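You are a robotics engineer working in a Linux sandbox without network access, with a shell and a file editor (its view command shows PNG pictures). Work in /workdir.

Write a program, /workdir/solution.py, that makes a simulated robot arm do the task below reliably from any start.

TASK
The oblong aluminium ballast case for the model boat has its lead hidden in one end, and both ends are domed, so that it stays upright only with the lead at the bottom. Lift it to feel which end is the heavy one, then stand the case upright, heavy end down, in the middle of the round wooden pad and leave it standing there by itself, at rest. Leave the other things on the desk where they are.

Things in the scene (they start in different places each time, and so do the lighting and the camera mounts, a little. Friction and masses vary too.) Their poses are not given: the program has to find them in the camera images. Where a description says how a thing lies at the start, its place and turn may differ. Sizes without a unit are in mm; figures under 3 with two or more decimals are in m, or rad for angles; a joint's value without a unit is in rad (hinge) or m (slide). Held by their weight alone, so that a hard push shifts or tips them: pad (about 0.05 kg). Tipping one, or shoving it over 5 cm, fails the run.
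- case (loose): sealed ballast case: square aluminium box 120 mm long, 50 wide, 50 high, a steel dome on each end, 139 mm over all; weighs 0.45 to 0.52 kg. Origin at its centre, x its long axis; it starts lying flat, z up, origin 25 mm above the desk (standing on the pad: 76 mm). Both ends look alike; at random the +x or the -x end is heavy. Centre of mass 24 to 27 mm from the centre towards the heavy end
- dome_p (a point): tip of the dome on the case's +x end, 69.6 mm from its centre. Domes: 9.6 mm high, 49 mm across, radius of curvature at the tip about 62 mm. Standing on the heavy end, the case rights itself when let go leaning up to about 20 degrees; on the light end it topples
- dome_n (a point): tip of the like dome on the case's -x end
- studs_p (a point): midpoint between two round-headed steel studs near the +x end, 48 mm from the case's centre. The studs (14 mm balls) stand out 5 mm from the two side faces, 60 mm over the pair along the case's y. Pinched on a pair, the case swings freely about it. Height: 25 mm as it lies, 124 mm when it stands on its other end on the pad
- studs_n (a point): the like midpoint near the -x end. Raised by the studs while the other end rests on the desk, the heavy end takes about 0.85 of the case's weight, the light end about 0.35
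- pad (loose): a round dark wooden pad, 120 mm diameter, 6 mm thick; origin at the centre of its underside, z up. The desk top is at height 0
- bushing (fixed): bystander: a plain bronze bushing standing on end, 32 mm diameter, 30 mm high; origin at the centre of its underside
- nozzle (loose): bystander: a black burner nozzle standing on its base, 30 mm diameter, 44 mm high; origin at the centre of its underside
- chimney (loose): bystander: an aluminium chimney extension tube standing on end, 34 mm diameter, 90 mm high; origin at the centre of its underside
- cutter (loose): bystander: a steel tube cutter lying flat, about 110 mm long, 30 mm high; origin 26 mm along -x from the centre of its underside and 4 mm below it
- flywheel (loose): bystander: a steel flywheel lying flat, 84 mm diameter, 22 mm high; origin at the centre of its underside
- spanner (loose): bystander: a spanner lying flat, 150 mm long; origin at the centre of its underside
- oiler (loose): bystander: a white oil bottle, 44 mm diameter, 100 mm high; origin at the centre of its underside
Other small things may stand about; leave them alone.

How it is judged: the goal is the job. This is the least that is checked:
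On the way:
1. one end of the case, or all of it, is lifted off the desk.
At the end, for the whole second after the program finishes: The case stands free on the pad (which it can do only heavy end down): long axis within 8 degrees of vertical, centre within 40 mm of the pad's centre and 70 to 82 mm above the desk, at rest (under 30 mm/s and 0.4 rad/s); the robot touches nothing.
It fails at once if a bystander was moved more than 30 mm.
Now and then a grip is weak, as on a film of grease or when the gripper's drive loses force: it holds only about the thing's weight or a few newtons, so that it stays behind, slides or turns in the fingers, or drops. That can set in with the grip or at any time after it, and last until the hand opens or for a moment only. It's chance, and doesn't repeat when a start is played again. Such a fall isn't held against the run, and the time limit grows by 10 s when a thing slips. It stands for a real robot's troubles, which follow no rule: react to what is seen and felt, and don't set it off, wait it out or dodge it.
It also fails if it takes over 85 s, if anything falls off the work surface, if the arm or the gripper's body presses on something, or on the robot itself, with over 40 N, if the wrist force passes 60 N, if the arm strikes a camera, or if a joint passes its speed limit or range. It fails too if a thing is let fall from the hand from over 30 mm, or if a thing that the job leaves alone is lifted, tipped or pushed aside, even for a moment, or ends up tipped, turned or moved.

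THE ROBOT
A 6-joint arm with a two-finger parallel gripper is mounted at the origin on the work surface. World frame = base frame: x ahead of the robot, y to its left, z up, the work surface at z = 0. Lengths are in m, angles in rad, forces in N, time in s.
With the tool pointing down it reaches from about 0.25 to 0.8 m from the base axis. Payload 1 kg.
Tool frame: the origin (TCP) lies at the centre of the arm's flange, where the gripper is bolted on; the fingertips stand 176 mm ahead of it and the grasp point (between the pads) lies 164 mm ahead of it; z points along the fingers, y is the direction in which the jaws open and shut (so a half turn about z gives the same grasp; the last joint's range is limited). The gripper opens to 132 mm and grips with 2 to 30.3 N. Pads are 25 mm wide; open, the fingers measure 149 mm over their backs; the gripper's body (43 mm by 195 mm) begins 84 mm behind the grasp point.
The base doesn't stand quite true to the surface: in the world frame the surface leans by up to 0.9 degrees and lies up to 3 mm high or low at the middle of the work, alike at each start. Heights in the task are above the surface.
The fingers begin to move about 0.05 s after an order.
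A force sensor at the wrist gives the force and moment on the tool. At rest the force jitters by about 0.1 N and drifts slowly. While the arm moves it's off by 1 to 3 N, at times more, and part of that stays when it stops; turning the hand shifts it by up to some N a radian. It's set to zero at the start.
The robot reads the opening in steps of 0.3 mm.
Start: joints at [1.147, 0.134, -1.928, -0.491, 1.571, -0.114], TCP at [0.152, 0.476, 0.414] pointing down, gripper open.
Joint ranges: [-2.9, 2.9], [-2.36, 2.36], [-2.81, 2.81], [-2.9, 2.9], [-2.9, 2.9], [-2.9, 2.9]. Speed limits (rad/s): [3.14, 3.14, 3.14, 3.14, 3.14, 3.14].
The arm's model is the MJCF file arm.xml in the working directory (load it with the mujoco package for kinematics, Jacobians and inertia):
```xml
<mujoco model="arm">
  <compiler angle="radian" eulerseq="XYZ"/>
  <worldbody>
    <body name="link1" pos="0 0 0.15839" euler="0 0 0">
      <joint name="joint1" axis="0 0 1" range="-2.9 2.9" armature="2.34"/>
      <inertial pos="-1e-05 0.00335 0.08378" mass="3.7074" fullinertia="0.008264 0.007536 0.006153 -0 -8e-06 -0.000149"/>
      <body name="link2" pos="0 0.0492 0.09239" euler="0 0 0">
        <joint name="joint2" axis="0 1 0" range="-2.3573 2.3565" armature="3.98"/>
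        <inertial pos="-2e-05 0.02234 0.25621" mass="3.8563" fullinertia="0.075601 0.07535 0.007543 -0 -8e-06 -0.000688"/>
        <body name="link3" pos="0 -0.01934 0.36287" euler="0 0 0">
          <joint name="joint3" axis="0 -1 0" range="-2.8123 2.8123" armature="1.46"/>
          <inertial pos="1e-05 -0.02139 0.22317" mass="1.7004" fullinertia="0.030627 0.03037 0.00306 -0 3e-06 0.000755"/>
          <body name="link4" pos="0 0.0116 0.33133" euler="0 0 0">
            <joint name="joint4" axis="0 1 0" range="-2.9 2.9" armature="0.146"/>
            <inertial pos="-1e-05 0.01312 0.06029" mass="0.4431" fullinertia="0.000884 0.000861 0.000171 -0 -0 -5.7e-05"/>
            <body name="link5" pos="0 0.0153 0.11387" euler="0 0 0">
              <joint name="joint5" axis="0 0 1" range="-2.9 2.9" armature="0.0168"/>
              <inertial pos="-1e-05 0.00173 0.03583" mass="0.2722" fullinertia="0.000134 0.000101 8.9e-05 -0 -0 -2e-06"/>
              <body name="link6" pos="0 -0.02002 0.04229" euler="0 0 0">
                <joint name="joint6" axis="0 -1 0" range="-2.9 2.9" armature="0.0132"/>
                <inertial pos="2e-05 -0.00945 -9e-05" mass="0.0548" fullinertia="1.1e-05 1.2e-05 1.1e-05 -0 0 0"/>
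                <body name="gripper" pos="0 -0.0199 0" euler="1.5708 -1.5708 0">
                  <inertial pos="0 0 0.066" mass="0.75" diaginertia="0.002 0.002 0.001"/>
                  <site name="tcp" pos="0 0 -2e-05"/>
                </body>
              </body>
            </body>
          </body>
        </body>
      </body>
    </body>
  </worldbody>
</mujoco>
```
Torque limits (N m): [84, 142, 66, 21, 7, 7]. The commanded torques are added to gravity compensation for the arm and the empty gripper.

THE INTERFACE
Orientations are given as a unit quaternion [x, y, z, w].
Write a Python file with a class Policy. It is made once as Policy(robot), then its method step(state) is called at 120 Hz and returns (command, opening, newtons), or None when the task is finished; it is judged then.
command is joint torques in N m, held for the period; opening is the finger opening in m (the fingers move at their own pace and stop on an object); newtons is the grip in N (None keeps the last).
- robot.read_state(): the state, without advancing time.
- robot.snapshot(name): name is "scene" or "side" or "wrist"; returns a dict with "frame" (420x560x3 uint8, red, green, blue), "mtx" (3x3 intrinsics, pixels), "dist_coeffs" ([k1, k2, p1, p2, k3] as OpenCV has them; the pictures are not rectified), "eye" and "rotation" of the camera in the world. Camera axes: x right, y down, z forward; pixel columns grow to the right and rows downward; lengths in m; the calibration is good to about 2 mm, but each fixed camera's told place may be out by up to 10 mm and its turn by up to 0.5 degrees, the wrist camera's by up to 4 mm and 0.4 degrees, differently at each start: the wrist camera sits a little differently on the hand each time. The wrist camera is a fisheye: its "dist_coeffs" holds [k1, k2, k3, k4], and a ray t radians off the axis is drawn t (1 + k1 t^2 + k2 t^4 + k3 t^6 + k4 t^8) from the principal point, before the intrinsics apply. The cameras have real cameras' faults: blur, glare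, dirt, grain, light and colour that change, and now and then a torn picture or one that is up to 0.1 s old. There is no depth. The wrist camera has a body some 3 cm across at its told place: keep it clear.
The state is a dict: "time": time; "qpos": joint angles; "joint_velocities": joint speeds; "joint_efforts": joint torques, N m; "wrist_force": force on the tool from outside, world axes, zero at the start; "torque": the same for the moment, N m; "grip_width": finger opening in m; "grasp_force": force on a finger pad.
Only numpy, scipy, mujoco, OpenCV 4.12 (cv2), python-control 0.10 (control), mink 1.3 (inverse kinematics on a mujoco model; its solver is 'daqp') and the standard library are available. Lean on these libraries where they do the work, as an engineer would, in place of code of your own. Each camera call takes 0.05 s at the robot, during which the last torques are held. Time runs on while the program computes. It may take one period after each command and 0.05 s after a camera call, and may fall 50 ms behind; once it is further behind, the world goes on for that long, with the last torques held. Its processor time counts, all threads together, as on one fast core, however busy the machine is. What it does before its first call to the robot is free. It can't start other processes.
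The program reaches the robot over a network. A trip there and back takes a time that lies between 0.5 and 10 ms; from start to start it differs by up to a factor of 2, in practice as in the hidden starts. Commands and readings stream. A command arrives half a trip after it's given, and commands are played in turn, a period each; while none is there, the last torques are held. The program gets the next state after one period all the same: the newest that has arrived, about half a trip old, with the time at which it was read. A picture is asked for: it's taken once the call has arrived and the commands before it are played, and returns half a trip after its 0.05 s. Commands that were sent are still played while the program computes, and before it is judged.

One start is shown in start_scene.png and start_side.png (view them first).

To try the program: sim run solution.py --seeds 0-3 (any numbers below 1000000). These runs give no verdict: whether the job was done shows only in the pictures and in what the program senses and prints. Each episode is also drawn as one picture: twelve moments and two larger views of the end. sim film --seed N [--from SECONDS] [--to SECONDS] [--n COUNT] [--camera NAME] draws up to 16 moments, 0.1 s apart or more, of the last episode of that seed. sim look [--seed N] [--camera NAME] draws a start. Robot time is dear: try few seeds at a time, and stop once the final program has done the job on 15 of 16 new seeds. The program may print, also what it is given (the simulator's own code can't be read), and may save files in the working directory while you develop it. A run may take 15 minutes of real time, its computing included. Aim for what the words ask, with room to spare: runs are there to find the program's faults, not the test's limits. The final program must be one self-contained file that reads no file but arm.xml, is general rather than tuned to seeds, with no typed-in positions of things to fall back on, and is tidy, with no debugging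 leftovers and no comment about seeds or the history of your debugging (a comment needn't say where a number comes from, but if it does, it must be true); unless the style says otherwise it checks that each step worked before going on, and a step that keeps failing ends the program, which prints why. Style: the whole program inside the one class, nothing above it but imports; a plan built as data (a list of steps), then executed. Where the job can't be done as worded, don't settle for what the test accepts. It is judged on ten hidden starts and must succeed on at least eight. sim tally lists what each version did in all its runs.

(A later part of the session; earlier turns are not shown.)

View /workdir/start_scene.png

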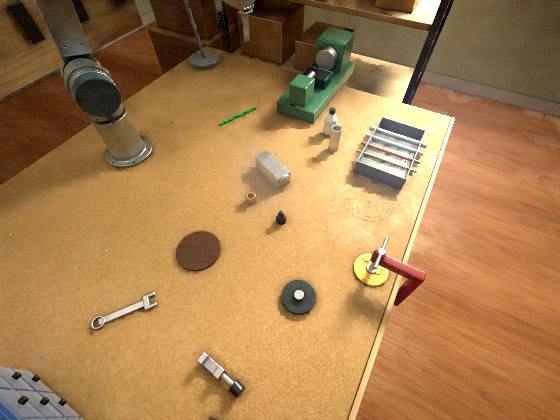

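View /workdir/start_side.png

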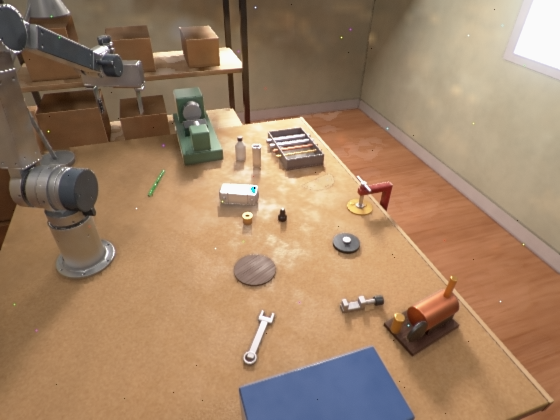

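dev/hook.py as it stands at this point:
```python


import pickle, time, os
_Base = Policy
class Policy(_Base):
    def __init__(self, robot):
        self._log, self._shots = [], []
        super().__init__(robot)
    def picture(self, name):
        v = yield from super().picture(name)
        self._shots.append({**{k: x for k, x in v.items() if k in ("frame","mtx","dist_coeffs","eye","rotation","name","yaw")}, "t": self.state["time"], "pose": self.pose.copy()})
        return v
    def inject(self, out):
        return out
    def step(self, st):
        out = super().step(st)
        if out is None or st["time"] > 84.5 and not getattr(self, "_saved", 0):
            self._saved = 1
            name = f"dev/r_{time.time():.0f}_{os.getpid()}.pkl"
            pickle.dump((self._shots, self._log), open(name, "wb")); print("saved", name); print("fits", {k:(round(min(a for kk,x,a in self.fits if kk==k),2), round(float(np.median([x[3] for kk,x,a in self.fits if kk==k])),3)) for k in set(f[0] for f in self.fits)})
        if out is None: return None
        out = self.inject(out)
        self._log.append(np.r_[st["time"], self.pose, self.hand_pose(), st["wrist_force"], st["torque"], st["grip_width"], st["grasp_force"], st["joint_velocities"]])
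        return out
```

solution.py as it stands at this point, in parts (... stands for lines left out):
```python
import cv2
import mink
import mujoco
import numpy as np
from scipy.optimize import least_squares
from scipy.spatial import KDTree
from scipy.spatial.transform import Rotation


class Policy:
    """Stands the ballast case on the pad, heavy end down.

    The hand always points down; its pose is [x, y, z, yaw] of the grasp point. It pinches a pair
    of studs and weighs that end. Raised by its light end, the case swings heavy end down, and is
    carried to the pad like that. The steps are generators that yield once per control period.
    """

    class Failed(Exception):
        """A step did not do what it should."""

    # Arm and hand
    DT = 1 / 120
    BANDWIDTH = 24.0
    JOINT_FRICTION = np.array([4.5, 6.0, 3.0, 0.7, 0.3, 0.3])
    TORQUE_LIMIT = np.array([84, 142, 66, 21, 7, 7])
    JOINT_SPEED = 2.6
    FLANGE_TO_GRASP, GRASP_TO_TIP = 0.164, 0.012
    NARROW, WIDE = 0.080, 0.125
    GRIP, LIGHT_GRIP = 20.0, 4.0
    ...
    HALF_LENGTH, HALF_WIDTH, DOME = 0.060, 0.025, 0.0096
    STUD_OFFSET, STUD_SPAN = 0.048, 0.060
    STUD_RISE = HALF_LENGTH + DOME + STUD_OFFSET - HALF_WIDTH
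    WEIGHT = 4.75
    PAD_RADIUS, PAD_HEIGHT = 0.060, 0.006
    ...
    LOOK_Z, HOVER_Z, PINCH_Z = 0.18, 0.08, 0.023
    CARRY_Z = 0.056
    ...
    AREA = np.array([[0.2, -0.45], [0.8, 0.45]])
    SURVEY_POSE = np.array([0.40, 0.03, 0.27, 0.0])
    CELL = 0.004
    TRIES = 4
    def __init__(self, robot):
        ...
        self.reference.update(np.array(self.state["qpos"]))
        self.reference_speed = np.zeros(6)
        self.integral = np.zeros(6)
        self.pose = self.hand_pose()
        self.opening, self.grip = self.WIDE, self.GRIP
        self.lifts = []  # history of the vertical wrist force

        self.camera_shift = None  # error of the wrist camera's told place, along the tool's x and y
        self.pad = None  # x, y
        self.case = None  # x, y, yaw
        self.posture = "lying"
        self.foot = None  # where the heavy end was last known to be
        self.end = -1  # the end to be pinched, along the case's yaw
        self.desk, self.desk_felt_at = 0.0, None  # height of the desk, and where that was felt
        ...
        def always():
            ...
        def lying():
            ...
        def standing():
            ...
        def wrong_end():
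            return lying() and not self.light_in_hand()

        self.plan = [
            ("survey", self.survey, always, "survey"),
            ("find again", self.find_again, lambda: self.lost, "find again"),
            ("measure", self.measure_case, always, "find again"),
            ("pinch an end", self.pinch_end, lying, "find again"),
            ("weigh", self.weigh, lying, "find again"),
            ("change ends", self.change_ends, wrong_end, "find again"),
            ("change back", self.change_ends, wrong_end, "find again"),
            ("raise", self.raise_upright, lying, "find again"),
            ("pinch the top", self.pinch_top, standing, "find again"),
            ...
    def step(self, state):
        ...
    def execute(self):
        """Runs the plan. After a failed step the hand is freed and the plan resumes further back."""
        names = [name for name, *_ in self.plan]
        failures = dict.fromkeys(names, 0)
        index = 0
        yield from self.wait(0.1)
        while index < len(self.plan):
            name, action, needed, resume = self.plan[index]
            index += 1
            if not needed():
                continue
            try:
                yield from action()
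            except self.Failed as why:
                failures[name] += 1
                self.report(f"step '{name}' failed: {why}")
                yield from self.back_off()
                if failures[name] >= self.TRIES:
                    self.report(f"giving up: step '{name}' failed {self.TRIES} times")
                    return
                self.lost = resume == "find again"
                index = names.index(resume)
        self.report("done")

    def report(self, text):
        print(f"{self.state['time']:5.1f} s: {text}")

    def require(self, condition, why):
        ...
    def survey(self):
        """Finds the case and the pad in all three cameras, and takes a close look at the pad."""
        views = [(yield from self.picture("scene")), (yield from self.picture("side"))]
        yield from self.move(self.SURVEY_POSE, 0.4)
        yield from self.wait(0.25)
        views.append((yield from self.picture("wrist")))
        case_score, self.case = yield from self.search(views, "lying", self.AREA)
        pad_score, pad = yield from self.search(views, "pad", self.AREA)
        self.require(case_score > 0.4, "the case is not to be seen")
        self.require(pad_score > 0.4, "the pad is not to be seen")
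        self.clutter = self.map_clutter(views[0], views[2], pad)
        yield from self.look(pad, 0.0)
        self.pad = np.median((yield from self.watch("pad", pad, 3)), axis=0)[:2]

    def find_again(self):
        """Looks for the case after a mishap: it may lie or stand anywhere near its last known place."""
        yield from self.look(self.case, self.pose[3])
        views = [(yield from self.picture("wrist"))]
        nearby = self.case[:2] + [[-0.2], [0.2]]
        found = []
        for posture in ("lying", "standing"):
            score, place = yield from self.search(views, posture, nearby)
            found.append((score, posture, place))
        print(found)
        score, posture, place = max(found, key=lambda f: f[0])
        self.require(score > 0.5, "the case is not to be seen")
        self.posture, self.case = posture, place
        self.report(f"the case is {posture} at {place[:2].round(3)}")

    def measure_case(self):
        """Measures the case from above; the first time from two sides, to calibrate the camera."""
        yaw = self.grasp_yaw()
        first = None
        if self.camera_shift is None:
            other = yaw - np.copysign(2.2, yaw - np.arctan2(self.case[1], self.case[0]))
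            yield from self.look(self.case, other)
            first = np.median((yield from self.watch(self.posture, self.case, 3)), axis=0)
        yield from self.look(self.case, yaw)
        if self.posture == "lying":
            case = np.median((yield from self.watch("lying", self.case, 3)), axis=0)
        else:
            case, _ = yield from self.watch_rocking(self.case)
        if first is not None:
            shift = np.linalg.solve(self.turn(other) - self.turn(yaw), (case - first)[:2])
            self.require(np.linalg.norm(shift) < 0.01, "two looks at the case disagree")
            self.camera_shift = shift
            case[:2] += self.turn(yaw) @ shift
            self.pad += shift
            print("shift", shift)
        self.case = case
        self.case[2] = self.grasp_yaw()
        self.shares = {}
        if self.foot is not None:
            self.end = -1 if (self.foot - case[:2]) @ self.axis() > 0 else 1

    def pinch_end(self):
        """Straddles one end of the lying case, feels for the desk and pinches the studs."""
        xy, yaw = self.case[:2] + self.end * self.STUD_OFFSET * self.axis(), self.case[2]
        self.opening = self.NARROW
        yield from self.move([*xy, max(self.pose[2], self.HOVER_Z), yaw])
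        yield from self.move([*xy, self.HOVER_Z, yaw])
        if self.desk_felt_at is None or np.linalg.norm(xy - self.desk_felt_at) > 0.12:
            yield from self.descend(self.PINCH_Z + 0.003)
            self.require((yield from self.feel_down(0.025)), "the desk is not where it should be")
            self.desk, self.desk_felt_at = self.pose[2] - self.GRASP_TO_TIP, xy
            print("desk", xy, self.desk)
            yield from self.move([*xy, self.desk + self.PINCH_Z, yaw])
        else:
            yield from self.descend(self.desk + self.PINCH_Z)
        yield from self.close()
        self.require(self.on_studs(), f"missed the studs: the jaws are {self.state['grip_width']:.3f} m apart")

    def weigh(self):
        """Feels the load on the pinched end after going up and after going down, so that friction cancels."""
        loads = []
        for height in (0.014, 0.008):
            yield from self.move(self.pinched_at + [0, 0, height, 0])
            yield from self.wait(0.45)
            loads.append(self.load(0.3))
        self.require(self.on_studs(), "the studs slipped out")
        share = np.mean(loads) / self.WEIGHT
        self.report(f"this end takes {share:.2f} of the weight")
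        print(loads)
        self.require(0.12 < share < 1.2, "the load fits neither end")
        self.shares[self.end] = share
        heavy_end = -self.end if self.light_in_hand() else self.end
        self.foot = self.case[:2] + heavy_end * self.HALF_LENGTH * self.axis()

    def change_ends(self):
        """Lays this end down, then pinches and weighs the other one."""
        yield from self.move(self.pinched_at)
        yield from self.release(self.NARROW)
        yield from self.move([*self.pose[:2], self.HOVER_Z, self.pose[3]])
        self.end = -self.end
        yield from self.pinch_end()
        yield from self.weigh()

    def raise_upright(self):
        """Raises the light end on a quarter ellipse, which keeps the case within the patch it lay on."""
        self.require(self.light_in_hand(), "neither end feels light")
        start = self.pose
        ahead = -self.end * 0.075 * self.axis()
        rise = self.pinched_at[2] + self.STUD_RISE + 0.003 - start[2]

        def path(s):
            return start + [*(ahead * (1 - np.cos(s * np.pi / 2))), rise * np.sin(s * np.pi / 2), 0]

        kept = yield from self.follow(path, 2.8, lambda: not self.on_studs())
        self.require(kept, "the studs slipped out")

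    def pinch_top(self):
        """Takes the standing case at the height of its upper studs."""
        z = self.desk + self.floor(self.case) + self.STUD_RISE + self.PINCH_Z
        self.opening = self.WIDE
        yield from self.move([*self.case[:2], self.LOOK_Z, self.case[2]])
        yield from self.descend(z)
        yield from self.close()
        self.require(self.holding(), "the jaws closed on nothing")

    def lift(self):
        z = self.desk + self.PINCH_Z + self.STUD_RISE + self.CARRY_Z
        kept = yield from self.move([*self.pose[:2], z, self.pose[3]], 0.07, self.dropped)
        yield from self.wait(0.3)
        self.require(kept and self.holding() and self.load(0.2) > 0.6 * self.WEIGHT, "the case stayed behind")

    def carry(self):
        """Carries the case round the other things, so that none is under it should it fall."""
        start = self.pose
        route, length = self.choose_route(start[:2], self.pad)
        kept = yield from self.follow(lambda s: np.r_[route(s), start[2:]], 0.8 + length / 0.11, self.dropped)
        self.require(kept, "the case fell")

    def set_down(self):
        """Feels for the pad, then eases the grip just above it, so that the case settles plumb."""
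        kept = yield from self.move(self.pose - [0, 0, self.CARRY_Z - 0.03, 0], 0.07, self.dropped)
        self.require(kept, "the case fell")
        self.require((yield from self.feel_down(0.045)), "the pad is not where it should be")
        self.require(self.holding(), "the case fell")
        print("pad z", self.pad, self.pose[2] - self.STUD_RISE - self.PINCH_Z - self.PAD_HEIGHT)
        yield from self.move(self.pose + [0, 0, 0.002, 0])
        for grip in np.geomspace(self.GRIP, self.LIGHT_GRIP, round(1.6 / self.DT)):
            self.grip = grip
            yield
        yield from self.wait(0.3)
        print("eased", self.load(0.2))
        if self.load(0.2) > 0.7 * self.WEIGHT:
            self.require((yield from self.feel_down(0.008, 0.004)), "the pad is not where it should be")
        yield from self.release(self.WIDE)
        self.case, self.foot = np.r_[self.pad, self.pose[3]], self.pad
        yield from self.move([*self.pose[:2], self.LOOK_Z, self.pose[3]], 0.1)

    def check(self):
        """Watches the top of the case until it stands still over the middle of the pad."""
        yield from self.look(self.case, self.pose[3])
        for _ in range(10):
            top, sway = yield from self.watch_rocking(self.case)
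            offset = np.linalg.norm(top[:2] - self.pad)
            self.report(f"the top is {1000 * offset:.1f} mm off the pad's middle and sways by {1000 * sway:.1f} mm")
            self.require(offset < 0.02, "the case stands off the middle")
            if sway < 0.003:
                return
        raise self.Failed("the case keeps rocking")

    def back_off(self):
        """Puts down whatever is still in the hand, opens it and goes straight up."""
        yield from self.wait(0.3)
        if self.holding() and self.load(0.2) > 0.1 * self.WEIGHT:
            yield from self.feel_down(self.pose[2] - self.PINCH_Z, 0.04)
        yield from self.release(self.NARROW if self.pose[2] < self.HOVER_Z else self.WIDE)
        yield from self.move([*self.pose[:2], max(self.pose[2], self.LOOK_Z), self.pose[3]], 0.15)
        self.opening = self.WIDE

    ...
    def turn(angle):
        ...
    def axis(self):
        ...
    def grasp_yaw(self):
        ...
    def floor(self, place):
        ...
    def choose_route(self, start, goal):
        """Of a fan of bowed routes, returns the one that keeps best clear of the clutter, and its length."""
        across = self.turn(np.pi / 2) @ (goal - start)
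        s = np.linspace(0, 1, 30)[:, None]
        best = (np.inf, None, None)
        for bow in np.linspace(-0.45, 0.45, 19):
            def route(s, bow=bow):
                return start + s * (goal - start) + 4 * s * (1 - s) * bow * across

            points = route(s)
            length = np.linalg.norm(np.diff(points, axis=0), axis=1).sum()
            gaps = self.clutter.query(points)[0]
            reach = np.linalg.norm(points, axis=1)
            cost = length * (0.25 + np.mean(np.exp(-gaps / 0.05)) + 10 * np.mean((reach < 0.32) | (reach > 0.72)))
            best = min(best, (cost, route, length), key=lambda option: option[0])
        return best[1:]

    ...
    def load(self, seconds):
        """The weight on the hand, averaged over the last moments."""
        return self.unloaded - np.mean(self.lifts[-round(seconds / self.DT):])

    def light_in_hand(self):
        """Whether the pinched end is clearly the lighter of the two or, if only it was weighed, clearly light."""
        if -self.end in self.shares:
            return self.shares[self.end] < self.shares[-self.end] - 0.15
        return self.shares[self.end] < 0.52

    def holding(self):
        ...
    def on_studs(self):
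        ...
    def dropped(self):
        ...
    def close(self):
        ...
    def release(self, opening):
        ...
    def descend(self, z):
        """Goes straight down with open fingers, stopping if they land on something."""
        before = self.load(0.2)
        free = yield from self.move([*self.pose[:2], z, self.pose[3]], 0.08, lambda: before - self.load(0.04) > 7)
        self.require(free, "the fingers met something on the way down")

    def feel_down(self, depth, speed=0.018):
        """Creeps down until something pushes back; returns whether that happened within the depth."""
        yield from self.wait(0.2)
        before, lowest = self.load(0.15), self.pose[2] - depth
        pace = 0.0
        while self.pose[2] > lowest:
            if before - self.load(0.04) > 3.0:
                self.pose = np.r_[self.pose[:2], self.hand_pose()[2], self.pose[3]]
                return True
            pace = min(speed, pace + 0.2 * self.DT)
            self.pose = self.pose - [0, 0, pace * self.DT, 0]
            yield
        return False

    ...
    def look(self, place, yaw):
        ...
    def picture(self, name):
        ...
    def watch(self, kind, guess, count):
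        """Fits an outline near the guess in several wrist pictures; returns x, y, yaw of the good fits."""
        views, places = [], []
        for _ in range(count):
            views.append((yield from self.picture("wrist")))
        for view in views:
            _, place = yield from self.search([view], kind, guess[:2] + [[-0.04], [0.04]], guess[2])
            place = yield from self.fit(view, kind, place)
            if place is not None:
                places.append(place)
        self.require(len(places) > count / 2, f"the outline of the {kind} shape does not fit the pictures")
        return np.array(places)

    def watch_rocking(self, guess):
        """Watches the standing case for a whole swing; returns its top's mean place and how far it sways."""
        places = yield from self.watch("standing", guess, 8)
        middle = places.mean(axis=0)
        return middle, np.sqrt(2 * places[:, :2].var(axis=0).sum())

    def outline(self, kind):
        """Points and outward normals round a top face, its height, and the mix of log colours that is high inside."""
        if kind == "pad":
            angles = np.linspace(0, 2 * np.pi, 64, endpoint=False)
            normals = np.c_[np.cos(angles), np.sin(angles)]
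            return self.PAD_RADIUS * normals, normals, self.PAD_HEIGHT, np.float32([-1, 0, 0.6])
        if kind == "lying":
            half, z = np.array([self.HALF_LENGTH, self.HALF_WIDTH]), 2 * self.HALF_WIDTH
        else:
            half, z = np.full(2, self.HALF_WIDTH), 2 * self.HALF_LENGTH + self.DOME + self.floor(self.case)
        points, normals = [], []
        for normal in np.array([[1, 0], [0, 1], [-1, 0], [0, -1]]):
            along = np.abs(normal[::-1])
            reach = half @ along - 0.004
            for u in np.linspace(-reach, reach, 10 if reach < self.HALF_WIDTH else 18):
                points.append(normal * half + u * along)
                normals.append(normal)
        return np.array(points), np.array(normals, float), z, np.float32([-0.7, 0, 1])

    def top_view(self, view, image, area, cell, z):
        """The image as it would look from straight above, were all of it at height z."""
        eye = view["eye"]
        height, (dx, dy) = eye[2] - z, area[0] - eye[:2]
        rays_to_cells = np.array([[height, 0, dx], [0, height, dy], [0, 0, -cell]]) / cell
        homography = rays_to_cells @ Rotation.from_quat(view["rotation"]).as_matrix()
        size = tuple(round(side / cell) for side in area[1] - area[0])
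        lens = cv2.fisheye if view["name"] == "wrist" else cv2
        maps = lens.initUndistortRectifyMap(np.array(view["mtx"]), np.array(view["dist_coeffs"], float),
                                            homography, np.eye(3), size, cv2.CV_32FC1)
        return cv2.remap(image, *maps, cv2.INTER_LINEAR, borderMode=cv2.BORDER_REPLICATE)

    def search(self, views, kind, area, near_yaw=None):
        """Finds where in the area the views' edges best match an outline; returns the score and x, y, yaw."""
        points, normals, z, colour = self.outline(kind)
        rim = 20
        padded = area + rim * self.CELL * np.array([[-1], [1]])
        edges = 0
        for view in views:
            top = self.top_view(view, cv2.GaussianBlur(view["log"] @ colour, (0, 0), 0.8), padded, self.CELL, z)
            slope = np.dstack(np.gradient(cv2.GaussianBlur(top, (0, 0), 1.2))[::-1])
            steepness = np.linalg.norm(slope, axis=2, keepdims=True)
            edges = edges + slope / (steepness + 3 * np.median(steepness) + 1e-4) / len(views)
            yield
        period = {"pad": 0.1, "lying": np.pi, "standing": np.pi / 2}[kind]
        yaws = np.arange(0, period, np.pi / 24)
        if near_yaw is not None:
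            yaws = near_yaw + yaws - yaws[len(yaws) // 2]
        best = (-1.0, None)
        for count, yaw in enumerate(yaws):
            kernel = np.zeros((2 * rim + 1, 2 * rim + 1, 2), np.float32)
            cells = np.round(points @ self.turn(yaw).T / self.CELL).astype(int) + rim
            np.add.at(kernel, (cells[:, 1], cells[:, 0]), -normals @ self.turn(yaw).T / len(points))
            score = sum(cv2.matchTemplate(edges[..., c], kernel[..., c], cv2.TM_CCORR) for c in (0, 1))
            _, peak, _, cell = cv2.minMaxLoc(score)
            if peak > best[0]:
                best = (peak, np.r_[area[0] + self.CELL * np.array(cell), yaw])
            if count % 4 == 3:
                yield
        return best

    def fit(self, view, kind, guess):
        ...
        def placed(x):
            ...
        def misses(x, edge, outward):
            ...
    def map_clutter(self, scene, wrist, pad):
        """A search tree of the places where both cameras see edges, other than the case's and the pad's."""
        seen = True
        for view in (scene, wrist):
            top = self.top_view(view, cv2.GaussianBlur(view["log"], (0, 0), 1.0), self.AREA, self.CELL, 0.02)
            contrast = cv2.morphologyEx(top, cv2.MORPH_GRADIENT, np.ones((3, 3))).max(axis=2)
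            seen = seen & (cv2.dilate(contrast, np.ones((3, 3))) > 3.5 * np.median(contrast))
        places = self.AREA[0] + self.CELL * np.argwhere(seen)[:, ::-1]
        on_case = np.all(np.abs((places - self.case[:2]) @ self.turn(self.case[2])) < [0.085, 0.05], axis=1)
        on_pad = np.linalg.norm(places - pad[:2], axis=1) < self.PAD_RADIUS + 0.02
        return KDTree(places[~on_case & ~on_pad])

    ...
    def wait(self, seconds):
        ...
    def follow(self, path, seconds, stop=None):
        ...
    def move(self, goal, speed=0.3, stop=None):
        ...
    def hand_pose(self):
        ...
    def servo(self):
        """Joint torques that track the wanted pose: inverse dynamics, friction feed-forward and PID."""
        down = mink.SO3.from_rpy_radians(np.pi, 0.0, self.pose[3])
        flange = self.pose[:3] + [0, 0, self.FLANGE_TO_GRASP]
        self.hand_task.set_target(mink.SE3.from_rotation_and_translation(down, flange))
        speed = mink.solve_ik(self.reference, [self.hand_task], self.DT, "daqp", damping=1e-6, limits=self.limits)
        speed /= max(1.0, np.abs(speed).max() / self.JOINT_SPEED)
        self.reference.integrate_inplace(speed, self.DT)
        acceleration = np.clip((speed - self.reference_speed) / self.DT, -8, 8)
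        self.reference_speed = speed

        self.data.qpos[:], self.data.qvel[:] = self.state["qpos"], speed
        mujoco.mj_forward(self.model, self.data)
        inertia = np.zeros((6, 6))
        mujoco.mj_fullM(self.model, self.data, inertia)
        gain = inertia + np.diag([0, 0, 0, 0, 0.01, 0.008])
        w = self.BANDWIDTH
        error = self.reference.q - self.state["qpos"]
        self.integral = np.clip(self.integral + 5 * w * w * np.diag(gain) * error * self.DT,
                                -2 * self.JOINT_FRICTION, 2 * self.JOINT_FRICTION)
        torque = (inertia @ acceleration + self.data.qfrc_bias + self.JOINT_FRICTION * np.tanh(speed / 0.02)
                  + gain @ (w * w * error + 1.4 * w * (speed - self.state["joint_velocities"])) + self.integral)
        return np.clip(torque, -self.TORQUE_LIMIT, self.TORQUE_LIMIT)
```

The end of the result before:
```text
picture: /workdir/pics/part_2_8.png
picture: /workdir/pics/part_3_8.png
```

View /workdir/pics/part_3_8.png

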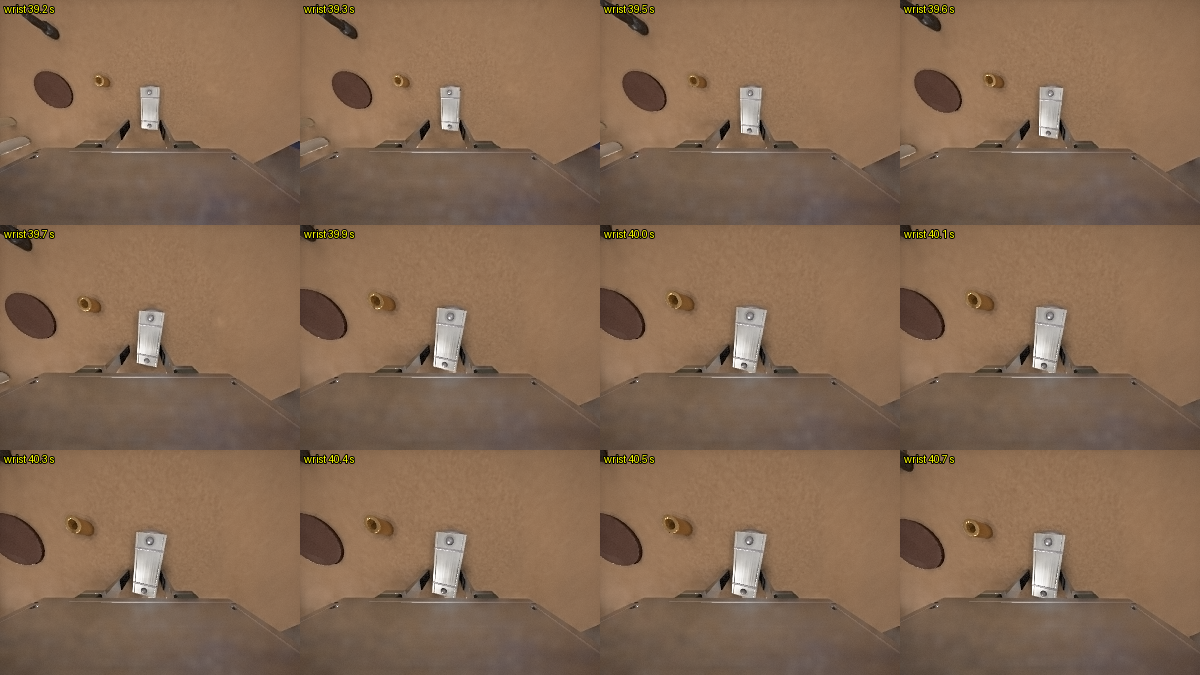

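```bash
cd /workdir && cat > solution.py <<'EOF'
import cv2
import mink
import mujoco
import numpy as np
from scipy.interpolate import CubicSpline
from scipy.optimize import least_squares
from scipy.spatial import KDTree
from scipy.spatial.transform import Rotation


class Policy:
    """Stands the ballast case on the pad, heavy end down.

    The hand pinches a pair of studs and weighs that end. Raised by its light end, the case swings
    heavy end down and is carried to the pad like that. If it is lost on the way, it is looked for
    and taken again, however it lies or stands.

    A hand pose is [x, y, z, yaw, pitch] of the grasp point; at pitch 0 the fingers point down.
    The steps and motions are generators that yield once per control period.
    """

    class Failed(Exception):
        """A step did not do what it should."""

    # Arm and hand
    DT = 1 / 120
    BANDWIDTH = 24.0
    JOINT_FRICTION = np.array([4.5, 6.0, 3.0, 0.7, 0.3, 0.3])
    TORQUE_LIMIT = np.array([84, 142, 66, 21, 7, 7])
    JOINT_SPEED = 2.6
    FLANGE_TO_GRASP, GRASP_TO_TIP = 0.164, 0.012
    SNUG, LOOSE, WIDE = 0.075, 0.088, 0.125
    GRIP, LIGHT_GRIP = 16.0, 4.0

    # Case and pad
    HALF_LENGTH, HALF_WIDTH, DOME = 0.060, 0.025, 0.0096
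    STUD_OFFSET, STUD_SPAN = 0.048, 0.060
    STUD_RISE = HALF_LENGTH + DOME + STUD_OFFSET - HALF_WIDTH
    WEIGHT = 4.75
    PAD_RADIUS, PAD_HEIGHT = 0.060, 0.006

    # Heights of the grasp point, and of the carried case's foot (clear of the nozzle)
    LOOK_Z, HOVER_Z, PINCH_Z = 0.18, 0.085, 0.022
    CARRY_Z = 0.058

    # The part of the desk that is searched, the pose that overlooks it, and the size of a map cell
    AREA = np.array([[0.2, -0.45], [0.8, 0.45]])
    OVERLOOK = dict(xy=(0.40, 0.03), z=0.27, yaw=0.0)
    CELL = 0.004

    TRIES = 4

    def __init__(self, robot):
        cv2.setNumThreads(1)
        self.model = mujoco.MjModel.from_xml_path("arm.xml")
        self.model.opt.gravity[:] = 0
        self.data = mujoco.MjData(self.model)
        self.reference = mink.Configuration(self.model)
        self.trial = mink.Configuration(self.model)
        self.hand_task = mink.FrameTask("tcp", "site", 1.0, 1.0)
        self.limits = [mink.ConfigurationLimit(self.model, min_distance_from_limits=0.03)]

        self.robot = robot
        self.state = robot.read_state()
        self.reference.update(np.array(self.state["qpos"]))
        self.reference_speed = np.zeros(6)
        self.integral = np.zeros(6)
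        self.pose = self.hand_pose()
        self.opening, self.grip = self.WIDE, self.GRIP
        self.forces = []  # history of the vertical wrist force
        self.unloaded = 0.0  # what it reads with the hand empty

        self.camera_shift = np.zeros(2)  # error of the wrist camera's told place, along the tool's x and y
        self.pad = None  # x, y
        self.clutter = None  # where the other things are
        self.desk, self.desk_felt_at = 0.0, None  # height of the desk, and where that was felt
        self.case = None  # x, y, yaw
        self.posture = "lying"  # or "rolled" (lying on its studs), "standing" or "placed"
        self.foot = None  # where the heavy end was last known to be
        self.end = -1  # the end to be pinched, as a sign along the case's yaw
        self.shares = {}  # the share of the weight felt at each end
        self.hang = self.PINCH_Z + self.STUD_RISE  # from the grasp point down to the upright case's foot
        self.pinch_z = None
        self.mishaps = 0

        def when(*postures):
            return lambda: self.posture in postures

        def always():
            return True

        def wrong_end():
            return self.posture == "lying" and not self.light_in_hand()

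        to_be_moved = when("lying", "rolled", "standing")

        # Each step: name, action, when it is needed, and where to resume if it fails.
        self.plan = [
            ("survey", self.survey, always, "survey"),
            ("measure", self.measure, always, "survey"),
            ("find again", self.find_again, lambda: self.mishaps > 0, "find again"),
            ("pinch an end", self.pinch_end, when("lying"), "find again"),
            ("weigh", self.weigh, when("lying"), "find again"),
            ("change ends", self.change_ends, wrong_end, "find again"),
            ("change back", self.change_ends, wrong_end, "find again"),
            ("raise", self.raise_upright, when("lying"), "find again"),
            ("turn upright", self.turn_upright, when("rolled"), "find again"),
            ("pinch the top", self.pinch_top, when("standing"), "find again"),
            ("lift", self.lift, to_be_moved, "find again"),
            ("carry", self.carry, to_be_moved, "find again"),
            ("set down", self.set_down, to_be_moved, "find again"),
            ("check", self.check, always, "find again"),
        ]
        self.runner = self.execute()

    def step(self, state):
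        self.state = state
        self.forces.append(state["wrist_force"][2])
        try:
            next(self.runner)
        except StopIteration:
            return None
        return self.servo(), self.opening, self.grip

    def execute(self):
        """Runs the plan. After a failed step the hand is freed and the plan resumes further back."""
        names = [name for name, *_ in self.plan]
        failures = dict.fromkeys(names, 0)
        index = 0
        yield from self.wait(0.1)
        while index < len(self.plan):
            name, action, needed, resume = self.plan[index]
            index += 1
            if not needed():
                continue
            try:
                yield from action()
            except self.Failed as why:
                failures[name] += 1
                self.mishaps += resume == "find again"
                self.report(f"step '{name}' failed: {why}")
                yield from self.back_off()
                if failures[name] >= self.TRIES:
                    self.report(f"giving up: step '{name}' failed {self.TRIES} times")
                    return
                index = names.index(resume)
        self.report("done")

    def report(self, text):
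        print(f"{self.state['time']:5.1f} s: {text}")

    def require(self, condition, why):
        if not condition:
            raise self.Failed(why)

    # ---------------------------------------------------------------- steps

    def survey(self):
        """Finds the case and the pad in all three cameras, and takes a close look at the pad."""
        views = [(yield from self.picture("scene")), (yield from self.picture("side"))]
        yield from self.move(**self.OVERLOOK, speed=0.4)
        yield from self.wait(0.25)
        views.append((yield from self.picture("wrist")))
        case_score, self.case = yield from self.search(views, "lying", self.AREA)
        pad_score, pad = yield from self.search(views, "pad", self.AREA)
        self.require(case_score > 0.4, "the case is not to be seen")
        self.require(pad_score > 0.4, "the pad is not to be seen")
        self.clutter = self.map_clutter(views[0], views[2], pad)
        yield from self.look(pad, 0.0)
        self.pad = (yield from self.locate("pad", pad))[:2]

    def measure(self):
        """Measures the case with the hand turned two ways, which shows up the error in the camera's place."""
        yaw = self.facing_out(self.case)
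        other = yaw - np.copysign(2.2, yaw - self.bearing(self.case))
        yield from self.look(self.case, other)
        first = yield from self.locate("lying", self.case)
        yield from self.look(self.case, yaw)
        second = yield from self.locate("lying", self.case)
        shift = np.linalg.solve(self.turn(other) - self.turn(yaw), (second - first)[:2])
        self.require(np.linalg.norm(shift) < 0.01, "two looks at the case disagree")
        self.camera_shift = shift
        self.case = np.r_[second[:2] + self.turn(yaw) @ shift, self.facing_out(second)]
        self.pad = self.pad + shift

    def find_again(self):
        """Looks for the case after a mishap: it may stand close to where it was lost, or lie further off."""
        yield from self.look(self.case, self.pose[3])
        views = [(yield from self.picture("wrist"))]
        found = []
        for posture, reach in (("lying", 0.14), ("standing", 0.06)):
            area = self.around(self.case, reach + 0.02 * self.mishaps)
            score, place = yield from self.search(views, posture, area)
            found.append((score, posture, place))
        score, posture, place = max(found, key=lambda option: option[0])
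        self.require(score > 0.5, "the case is not to be seen")
        self.report(f"the case is {posture} at {place[:2].round(3)}")
        self.case, self.posture, self.shares = place, posture, {}
        if posture == "lying":
            yield from self.look(place, self.facing_out(place))
            place = yield from self.locate("lying", place)
            self.case = np.r_[place[:2], self.facing_out(place)]
            if self.foot is not None:
                self.end = -1 if (self.foot - place[:2]) @ self.axis() > 0 else 1
        else:
            yield from self.look(place, self.pose[3])
            self.case, sway = yield from self.watch_rocking(place)
            if np.linalg.norm(self.case[:2] - self.pad) < 0.012 and sway < 0.006:
                self.posture = "placed"

    def pinch_end(self):
        """Straddles one end of the lying case, feels for the desk and pinches the studs."""
        xy = self.case[:2] + self.end * self.STUD_OFFSET * self.axis()
        self.opening = self.straddle()
        yield from self.move(xy=xy, yaw=self.case[2])
        if self.desk_felt_at is None or np.linalg.norm(xy - self.desk_felt_at) > 0.12:
            yield from self.descend(self.desk + self.GRASP_TO_TIP + 0.014)
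            self.require((yield from self.feel_down(0.028)), "the desk is not where it should be")
            self.desk, self.desk_felt_at = self.pose[2] - self.GRASP_TO_TIP, xy
            yield from self.move(z=self.desk + self.PINCH_Z)
        else:
            yield from self.descend(self.desk + self.PINCH_Z)
        yield from self.close()
        self.hang = self.PINCH_Z + self.STUD_RISE
        if not self.on_studs():
            self.require(self.holding() and self.foot is not None, "the jaws missed the studs")
            self.report("the case has rolled onto its studs")
            self.posture = "rolled"

    def weigh(self):
        """Feels the load on the pinched end after going up and after going down, so that friction cancels."""
        loads = []
        for height in (0.014, 0.008):
            yield from self.move(z=self.pinch_z + height)
            yield from self.wait(0.45)
            loads.append(self.load(0.3))
        self.require(self.on_studs(), "the studs slipped out")
        share = np.mean(loads) / self.WEIGHT
        self.report(f"this end takes {share:.2f} of the weight")
        self.require(0.12 < share < 1.2, "the load fits neither end")
        self.shares[self.end] = share
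        heavy_end = -self.end if self.light_in_hand() else self.end
        self.foot = self.case[:2] + heavy_end * self.HALF_LENGTH * self.axis()

    def change_ends(self):
        """Lays this end down, then pinches and weighs the other one."""
        yield from self.move(z=self.pinch_z)
        yield from self.release(self.straddle())
        yield from self.move(z=self.HOVER_Z)
        self.end = -self.end
        yield from self.pinch_end()
        yield from self.weigh()

    def raise_upright(self):
        """Raises the light end on a quarter ellipse, which keeps the case within the patch it lay on."""
        self.require(self.light_in_hand(), "neither end feels light")
        start = self.pose
        ahead = -self.end * 0.075 * self.axis()
        rise = self.pinch_z + self.STUD_RISE + 0.003 - start[2]

        def path(s):
            return start + [*(ahead * (1 - np.cos(s * np.pi / 2))), rise * np.sin(s * np.pi / 2), 0, 0]

        kept = yield from self.follow(path, 2.8, lambda: not self.on_studs())
        self.require(kept, "the studs slipped out")

    def turn_upright(self):
        """Without studs to swing on: grips the middle with the hand leaning one way, and leans it the other."""
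        lean = self.end * np.pi / 4
        yield from self.release(self.LOOSE)
        yield from self.move(z=self.HOVER_Z)
        yield from self.move(xy=self.case[:2], pitch=lean)
        yield from self.descend(self.desk + self.HALF_WIDTH + 0.005)
        yield from self.close()
        self.require(self.holding(), "the jaws closed on nothing")
        self.hang = self.HALF_LENGTH + self.DOME
        kept = yield from self.move(z=self.desk + self.hang + self.CARRY_Z, speed=0.12, stop=self.dropped)
        self.require(kept, "the case stayed behind")
        across = self.nearest(self.bearing(self.pose) + np.pi / 2, self.pose[3], np.pi)
        kept = yield from self.move(yaw=across, pitch=-lean, stop=self.dropped)
        self.require(kept, "the case fell")
        yield from self.wait(0.3)
        self.unloaded += self.WEIGHT - self.load(0.2)  # leaning the hand shifts the force reading

    def pinch_top(self):
        """Takes the standing case at the height of its upper studs."""
        self.hang = self.PINCH_Z + self.STUD_RISE
        self.opening = self.WIDE
        yield from self.move(xy=self.case[:2], yaw=self.case[2])
        yield from self.descend(self.desk + self.floor() + self.hang)
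        yield from self.close()
        self.require(self.holding(), "the jaws closed on nothing")

    def lift(self):
        kept = yield from self.move(z=self.desk + self.hang + self.CARRY_Z, speed=0.07, stop=self.dropped)
        yield from self.wait(0.3)
        self.require(kept and self.holding() and self.load(0.2) > 0.6 * self.WEIGHT, "the case stayed behind")

    def carry(self):
        """Carries the case round the other things, and so slowly that it should stay upright if it falls."""
        start = self.pose
        route, length = self.choose_route(start[:2], self.pad)
        kept = yield from self.follow(lambda s: np.r_[route(s), start[2:]], 1.2 + length / 0.1, self.dropped, 0.6)
        self.require(kept, "the case fell")

    def set_down(self):
        """Feels for the pad, eases the grip just above it so that the case settles plumb, and lets go."""
        depth = self.CARRY_Z + 0.012
        lowest = self.pose[2] - depth
        self.require((yield from self.feel_down(depth, 0.025)), "the pad is not where it should be")
        yield from self.move(z=self.pose[2] + 0.002)
        self.require(self.holding(), "the case fell")
        for grip in np.geomspace(self.GRIP, self.LIGHT_GRIP, round(1.5 / self.DT)):
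            self.grip = grip
            yield
        yield from self.wait(0.3)
        if self.load(0.2) > 0.75 * self.WEIGHT:
            landed = yield from self.feel_down(self.pose[2] - lowest, acceleration=0.006)
            self.require(landed, "the pad is not where it should be")
        yield from self.release(self.WIDE)
        yield from self.move(z=self.LOOK_Z, speed=0.1)

    def check(self):
        """Watches the top of the case until it stands still over the middle of the pad."""
        yield from self.look(self.case, self.pose[3])
        for _ in range(10):
            top, sway = yield from self.watch_rocking(self.case)
            offset = np.linalg.norm(top[:2] - self.pad)
            self.report(f"the top is {1000 * offset:.1f} mm off the pad's middle and sways by {1000 * sway:.1f} mm")
            self.require(offset < 0.02, "the case stands off the middle")
            self.require(sway < 0.013, "the case rocks hard")
            if sway < 0.003:
                return
        raise self.Failed("the case keeps rocking")

    def back_off(self):
        """Puts down whatever is still in the hand, opens it and goes straight up."""
        yield from self.wait(0.3)
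        if self.holding() and self.load(0.2) > 0.2 * self.WEIGHT:
            self.grip = self.GRIP
            yield from self.feel_down(self.pose[2] - self.desk - self.PINCH_Z, 0.035)
        if self.opening == 0:
            yield from self.release(self.straddle() if self.pose[2] < self.HOVER_Z else self.WIDE)
        start = self.pose
        rise = max(self.LOOK_Z - start[2], 0.0)
        yield from self.follow(lambda s: start + [0, 0, s * rise, 0, 0], 0.1 + np.sqrt(8 * rise))
        self.opening = self.WIDE

    # ---------------------------------------------------------------- geometry

    @staticmethod
    def turn(angle):
        return np.array([[np.cos(angle), -np.sin(angle)], [np.sin(angle), np.cos(angle)]])

    @staticmethod
    def bearing(place):
        return np.arctan2(place[1], place[0])

    @staticmethod
    def nearest(angle, target, period):
        """The angle, moved by whole periods to lie as near the target as can be."""
        return target + (angle - target + period / 2) % period - period / 2

    @staticmethod
    def around(place, reach):
        return place[:2] + np.array([[-reach], [reach]])

    def facing_out(self, place):
        """Of the two yaws along a lying case, the one that points away from the base."""
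        return self.nearest(place[2], self.bearing(place), np.pi)

    def axis(self):
        return self.turn(self.case[2])[:, 0]

    def floor(self):
        """Height above the desk of what is under the case."""
        return self.PAD_HEIGHT * (np.linalg.norm(self.case[:2] - self.pad) < self.PAD_RADIUS)

    def straddle(self):
        """The opening that fits round the lying case, which may be askew once it has fallen."""
        return self.LOOSE if self.mishaps else self.SNUG

    def choose_route(self, start, goal):
        """Of a fan of bowed routes, returns the one that keeps best clear of the clutter, and its length."""
        across = self.turn(np.pi / 2) @ (goal - start)
        s = np.linspace(0, 1, 30)[:, None]
        routes = []
        for bow in np.linspace(-0.35, 0.35, 15):
            points = start + s * (goal - start) + 4 * s * (1 - s) * bow * across
            run = np.r_[0, np.cumsum(np.linalg.norm(np.diff(points, axis=0), axis=1) + 1e-9)]
            nearness = np.exp(-self.clutter.query(points)[0] / 0.04)
            reach = np.linalg.norm(points, axis=1)
            awkward = np.abs(reach - np.clip(reach, 0.40, 0.70)) / 0.05
            routes.append((run[-1] * np.mean(0.2 + nearness + awkward), run, points))
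        _, run, points = min(routes, key=lambda route: route[0])
        return CubicSpline(run / run[-1], points), run[-1]

    # ---------------------------------------------------------------- touch

    def load(self, seconds):
        """The weight on the hand, averaged over the last moments."""
        return self.unloaded - np.mean(self.forces[-round(seconds / self.DT):])

    def light_in_hand(self):
        """Whether the pinched end is clearly the lighter of the two or, if only it was weighed, clearly light."""
        if -self.end in self.shares:
            return self.shares[self.end] < self.shares[-self.end] - 0.15
        return self.shares[self.end] < 0.52

    def holding(self):
        return self.opening == 0 and self.state["grip_width"] > 1.6 * self.HALF_WIDTH

    def on_studs(self):
        return abs(self.state["grip_width"] - self.STUD_SPAN) < 0.003

    def dropped(self):
        """Whether the case has gone from the hand; until it has, keeps track of where it is."""
        if self.holding():
            self.case = self.pose[[0, 1, 3]]
            if self.pose[2] > self.hang:
                self.foot = self.pose[:2]
        return not self.holding()

    def close(self):
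        yield from self.wait(0.35)
        self.unloaded -= self.load(0.25)
        self.opening, self.grip = 0.0, self.GRIP
        yield from self.wait(0.7 if self.state["grip_width"] > 0.1 else 0.5)
        self.pinch_z = self.pose[2]

    def release(self, opening):
        self.opening = opening
        yield from self.wait(0.45)
        self.grip = self.GRIP

    def descend(self, z):
        """Goes straight down with open fingers, stopping if they land on something."""
        before = self.load(0.2)
        for height, speed in ((z + 0.055, 0.3), (z, 0.08)):
            if height < self.pose[2] - 0.012 or height == z:
                free = yield from self.move(z=height, speed=speed, stop=lambda: before - self.load(0.04) > 7)
                self.require(free, "the fingers met something on the way down")

    def feel_down(self, depth, speed=0.018, acceleration=0.2):
        """Creeps down until something pushes back; returns whether that happened within the depth."""
        yield from self.wait(0.2)
        before, lowest = self.load(0.15), self.pose[2] - depth
        pace = 0.0
        while self.pose[2] > lowest:
            if before - self.load(0.04) > 3.0:
                self.pose = np.r_[self.pose[:2], max(self.pose[2], self.hand_pose()[2]), self.pose[3:]]
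                return True
            pace = min(speed, pace + acceleration * self.DT)
            self.pose = self.pose - [0, 0, pace * self.DT, 0, 0]
            yield
        return False

    # ---------------------------------------------------------------- sight

    def look(self, place, yaw):
        """Brings the wrist camera over a place, or as near to that as the arm can get."""
        xy = place[:2] - self.turn(yaw) @ [0.08, 0.01]
        reach = np.linalg.norm(xy)
        yield from self.move(xy=xy * np.clip(reach, 0.27, 0.76) / reach, z=self.LOOK_Z, yaw=yaw, pitch=0.0)
        yield from self.wait(0.25)

    def picture(self, name):
        view = dict(self.robot.snapshot(name), name=name)
        view["eye"] = np.array(view["eye"])
        if name == "wrist":
            view["eye"][:2] += self.turn(self.pose[3]) @ self.camera_shift
        view["log"] = np.log(view["frame"].astype(np.float32) + 8)
        yield from self.wait(0.06)
        return view

    def watch(self, kind, guess, count):
        """Fits an outline near the guess in several wrist pictures; returns x, y, yaw of the good fits."""
        views, places = [], []
        for _ in range(count):
            views.append((yield from self.picture("wrist")))
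        for view in views:
            area = self.around(guess, 0.06 if kind == "standing" else 0.04)
            _, place = yield from self.search([view], kind, area, guess[2])
            place = yield from self.fit(view, kind, place)
            if place is not None:
                places.append(place)
        self.require(len(places) > count / 2, f"the '{kind}' outline does not fit the pictures")
        return np.array(places)

    def locate(self, kind, guess):
        return np.median((yield from self.watch(kind, guess, 3)), axis=0)

    def watch_rocking(self, guess):
        """Watches the standing case for a whole swing; returns its top's mean place and how far it sways.

        If it sways much, the yaw returned is the one at which the jaws close along the sway and stop it.
        """
        places = yield from self.watch("standing", guess, 8)
        spreads, directions = np.linalg.eigh(np.cov(places[:, :2].T, bias=True))
        sway = np.sqrt(2 * spreads.sum())
        wanted = self.bearing(directions[:, 0]) if sway > 0.005 else self.pose[3]
        wanted = self.nearest(wanted, self.bearing(guess), np.pi)
        yaw = np.angle(np.exp(4j * places[:, 2]).mean()) / 4
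        return np.r_[places[:, :2].mean(axis=0), self.nearest(yaw, wanted, np.pi / 2)], sway

    def outline(self, kind):
        """Points and outward normals round a top face, its height, and the mix of log colours that is high inside."""
        if kind == "pad":
            angles = np.linspace(0, 2 * np.pi, 64, endpoint=False)
            normals = np.c_[np.cos(angles), np.sin(angles)]
            return self.PAD_RADIUS * normals, normals, self.desk + self.PAD_HEIGHT, np.float32([-1, 0, 0.6])
        if kind == "lying":
            half, height = np.array([self.HALF_LENGTH, self.HALF_WIDTH]), 2 * self.HALF_WIDTH
        else:
            half, height = np.full(2, self.HALF_WIDTH), 2 * self.HALF_LENGTH + self.DOME + self.floor()
        points, normals = [], []
        for normal in np.array([[1, 0], [0, 1], [-1, 0], [0, -1]]):
            along = np.abs(normal[::-1])
            reach = half @ along - 0.004
            for u in np.linspace(-reach, reach, 10 if reach < self.HALF_WIDTH else 18):
                points.append(normal * half + u * along)
                normals.append(normal)
        return np.array(points), np.array(normals, float), self.desk + height, np.float32([-0.7, 0, 1])

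    def top_view(self, view, image, area, cell, z):
        """The image as it would look from straight above, were all of it at height z."""
        eye = view["eye"]
        height, (dx, dy) = eye[2] - z, area[0] - eye[:2]
        rays_to_cells = np.array([[height, 0, dx], [0, height, dy], [0, 0, -cell]]) / cell
        homography = rays_to_cells @ Rotation.from_quat(view["rotation"]).as_matrix()
        size = tuple(round(side / cell) for side in area[1] - area[0])
        lens = cv2.fisheye if view["name"] == "wrist" else cv2
        maps = lens.initUndistortRectifyMap(np.array(view["mtx"]), np.array(view["dist_coeffs"], float),
                                            homography, np.eye(3), size, cv2.CV_32FC1)
        return cv2.remap(image, *maps, cv2.INTER_LINEAR, borderMode=cv2.BORDER_REPLICATE)

    def search(self, views, kind, area, near_yaw=0.0):
        """Finds where in the area the views' edges best match an outline; returns the score and x, y, yaw."""
        points, normals, z, colour = self.outline(kind)
        rim = 20
        padded = area + rim * self.CELL * np.array([[-1], [1]])
        edges = 0
        for view in views:
            top = self.top_view(view, cv2.GaussianBlur(view["log"] @ colour, (0, 0), 0.8), padded, self.CELL, z)
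            slope = np.dstack(np.gradient(cv2.GaussianBlur(top, (0, 0), 1.2))[::-1])
            steepness = np.linalg.norm(slope, axis=2, keepdims=True)
            edges = edges + slope / (steepness + 3 * np.median(steepness) + 1e-4) / len(views)
            yield
        turns = {"pad": 1, "lying": 24, "standing": 12}[kind]
        best = (-1.0, None)
        for count in range(turns):
            yaw = near_yaw + (count - turns // 2) * np.pi / 24
            kernel = np.zeros((2 * rim + 1, 2 * rim + 1, 2), np.float32)
            cells = np.round(points @ self.turn(yaw).T / self.CELL).astype(int) + rim
            np.add.at(kernel, (cells[:, 1], cells[:, 0]), -normals @ self.turn(yaw).T / len(points))
            score = sum(cv2.matchTemplate(edges[..., c], kernel[..., c], cv2.TM_CCORR) for c in (0, 1))
            _, peak, _, cell = cv2.minMaxLoc(score)
            if peak > best[0]:
                best = (peak, np.r_[area[0] + self.CELL * np.array(cell), yaw])
            if count % 4 == 3:
                yield
        return best

    def fit(self, view, kind, guess):
        """Fits an outline's place and scale to a close view; returns x, y, yaw, or None if it does not fit."""
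        points, normals, z, colour = self.outline(kind)
        mm, area = 0.001, self.around(guess, 0.1)
        top = cv2.GaussianBlur(self.top_view(view, view["log"] @ colour, area, mm, z), (0, 0), 1.0)

        def placed(x):
            return x[:2] + x[3] * points @ self.turn(x[2]).T

        def misses(x, edge, outward):
            return np.sum((edge - placed(x)) * outward, axis=1) / mm

        x = np.r_[guess, 1.0]
        for span in (8, 3):
            outward = normals @ self.turn(x[2]).T
            rays = placed(x)[:, None] + outward[:, None] * np.arange(-span, span + 0.1, 0.25)[:, None] * mm
            profiles = cv2.remap(top, ((rays - area[0]) / mm).astype(np.float32), None, cv2.INTER_CUBIC)
            edge = rays[np.arange(len(rays)), np.gradient(profiles, axis=1).argmin(axis=1)]
            x = least_squares(misses, x, args=(edge, outward), loss="soft_l1", f_scale=0.5,
                              x_scale=[mm, mm, 0.02, 0.02], max_nfev=10).x
            yield
        agreeing = np.mean(np.abs(misses(x, edge, outward)) < 1.5)
        return x[:3] if agreeing > 0.6 and abs(x[3] - 1) < 0.12 else None

    def map_clutter(self, scene, wrist, pad):
        """A search tree of the places where both cameras see edges, other than the case's and the pad's."""
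        seen = True
        for view in (scene, wrist):
            top = self.top_view(view, cv2.GaussianBlur(view["log"], (0, 0), 1.0), self.AREA, self.CELL, 0.02)
            contrast = cv2.morphologyEx(top, cv2.MORPH_GRADIENT, np.ones((3, 3))).max(axis=2)
            seen = seen & (cv2.dilate(contrast, np.ones((3, 3))) > 3.5 * np.median(contrast))
        places = self.AREA[0] + self.CELL * np.argwhere(seen)[:, ::-1]
        on_case = np.all(np.abs((places - self.case[:2]) @ self.turn(self.case[2])) < [0.085, 0.05], axis=1)
        on_pad = np.linalg.norm(places - pad[:2], axis=1) < self.PAD_RADIUS + 0.02
        return KDTree(places[~on_case & ~on_pad])

    # ---------------------------------------------------------------- motion

    def wait(self, seconds):
        for _ in range(round(seconds / self.DT)):
            yield

    def follow(self, path, seconds, stop=None, ramp=None):
        """Follows path(0..1); returns False if stop() cut it short.

        The timing has minimum jerk or, given the time to ramp up and down, a steady pace.
        """
        t = np.arange(self.DT / 2, seconds, self.DT)
        pace = np.minimum(np.minimum(t, seconds - t), ramp) if ramp else (t * (seconds - t)) ** 2
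        for s in np.cumsum(pace) / pace.sum():
            if stop and stop():
                return False
            self.pose = path(s)
            yield
        return True

    def move(self, xy=(None, None), z=None, yaw=None, pitch=None, speed=0.3, stop=None):
        """Moves the hand in a straight line; what is not named stays as it is."""
        start = self.pose
        goal = np.array([old if new is None else new for old, new in zip(start, (*xy, z, yaw, pitch))])
        shift = goal - start
        if np.abs(shift).max() < 1e-6:
            return True
        self.require(self.reachable(start, goal), f"{goal.round(3)} is out of reach")
        seconds = max(0.4 + np.linalg.norm(shift[:3]) / speed, 0.3 + (abs(shift[3]) + 1.5 * abs(shift[4])) / 1.2)
        return (yield from self.follow(lambda s: start + s * shift, seconds, stop))

    def reachable(self, start, goal):
        self.trial.update(self.reference.q)
        for s in np.minimum(np.arange(1, 11) / 8, 1):
            self.trial.integrate_inplace(self.joint_speeds(self.trial, start + s * (goal - start)), self.DT)
        return np.linalg.norm(self.hand_task.compute_error(self.trial)) < 0.001

    def joint_speeds(self, configuration, pose):
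        """The joint speeds that take the configuration to the hand pose in one period."""
        turn = mink.SO3.from_rpy_radians(np.pi, pose[4], pose[3])
        flange = pose[:3] - self.FLANGE_TO_GRASP * turn.as_matrix()[:, 2]
        self.hand_task.set_target(mink.SE3.from_rotation_and_translation(turn, flange))
        return mink.solve_ik(configuration, [self.hand_task], self.DT, "daqp", damping=1e-6, limits=self.limits)

    def hand_pose(self):
        self.data.qpos[:] = self.state["qpos"]
        mujoco.mj_kinematics(self.model, self.data)
        site = self.data.site("tcp")
        axes = site.xmat.reshape(3, 3)
        return np.r_[site.xpos + self.FLANGE_TO_GRASP * axes[:, 2], self.bearing(axes[:, 0]), -np.arcsin(axes[2, 0])]

    def servo(self):
        """Joint torques that track the wanted pose: inverse dynamics, friction feed-forward and PID."""
        speed = self.joint_speeds(self.reference, self.pose)
        speed /= max(1.0, np.abs(speed).max() / self.JOINT_SPEED)
        self.reference.integrate_inplace(speed, self.DT)
        acceleration = np.clip((speed - self.reference_speed) / self.DT, -8, 8)
        self.reference_speed = speed

        self.data.qpos[:], self.data.qvel[:] = self.state["qpos"], speed
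        mujoco.mj_forward(self.model, self.data)
        inertia = np.zeros((6, 6))
        mujoco.mj_fullM(self.model, self.data, inertia)
        gain = inertia + np.diag([0, 0, 0, 0, 0.01, 0.008])
        w = self.BANDWIDTH
        error = self.reference.q - self.state["qpos"]
        self.integral = np.clip(self.integral + 5 * w * w * np.diag(gain) * error * self.DT,
                                -2 * self.JOINT_FRICTION, 2 * self.JOINT_FRICTION)
        torque = (inertia @ acceleration + self.data.qfrc_bias + self.JOINT_FRICTION * np.tanh(speed / 0.02)
                  + gain @ (w * w * error + 1.4 * w * (speed - self.state["joint_velocities"])) + self.integral)
        return np.clip(torque, -self.TORQUE_LIMIT, self.TORQUE_LIMIT)
EOF
python - <<'EOF'
s=open('/workdir/dev/hook.py').read()
i=s.index('; print("fits"'); j=s.index('\n',i); s=s[:i]+s[j:]
s=s.replace('self.pose, self.hand_pose()','self.pose[:4], self.hand_pose()[:4]')
s=s.replace('if out is None or st["time"] > 84.5 and','if out is None or (st["time"] > 84.5 or np.linalg.norm(st["wrist_force"])>45) and')
open('/workdir/dev/hook.py','w').write(s)
EOF
cat > dev/reach.py <<'EOF'
import sys; sys.path.insert(0,'.')
import numpy as np, time
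from solution import Policy
class R:
    def read_state(s): return dict(qpos=np.array([1.147,0.134,-1.928,-0.491,1.571,-0.114]),time=0)
p=Policy(R()); q0=p.reference.q.copy(); P0=p.pose.copy()
def go(**k):
    g=p.move(**k); mx=0
    for _ in g:
        v=p.joint_speeds(p.reference,p.pose); p.reference.integrate_inplace(v,p.DT); mx=max(mx,np.abs(v).max())
    return mx
for r in (.30,.34,.38,.45,.6,.68,.72):
  row=[]
  for end in (1,-1):
    for yaw in (-1.5,-.8,0,.8,1.5):
        p.reference.update(q0); p.pose=P0.copy()
        try:
            go(xy=(r,0),z=.18,yaw=yaw); go(z=.085); m=go(pitch=end*np.pi/4); go(z=.03); go(z=.13)
            m=max(m,go(yaw=p.nearest(np.pi/2,yaw,np.pi),pitch=-end*np.pi/4)); go(xy=(.68,-.12)); go(z=.08); go(z=.18); m=max(m,go(pitch=0)); row.append('%.1f'%m)
        except p.Failed: row.append(' X ')
  print(r,row)
t=time.time(); p.reachable(p.pose,p.pose); print(time.time()-t)
EOF
python dev/reach.py
```

```text
0.3 ['1.3', '1.6', '1.8', '1.4', '1.3', '1.3', ' X ', ' X ', ' X ', '1.3']
0.34 ['1.3', '1.6', '1.8', '1.4', '1.3', '1.3', '2.4', ' X ', ' X ', '1.3']
0.38 ['1.3', '1.6', '1.8', '1.4', '1.3', '1.3', '2.1', ' X ', '1.4', '1.3']
0.45 ['1.3', '1.6', '1.8', '1.4', '1.3', '1.3', '1.8', '2.6', '1.3', '1.3']
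0.6 ['1.3', '1.6', '1.9', '1.5', '1.3', '1.3', '1.5', '2.1', '1.3', '1.3']
0.68 ['1.3', '1.7', ' X ', '1.6', '1.3', '1.3', '1.5', '2.0', '1.3', '1.3']
0.72 ['1.3', ' X ', ' X ', ' X ', '1.3', '1.3', '1.4', '2.0', '1.3', '1.3']
0.001499176025390625
```

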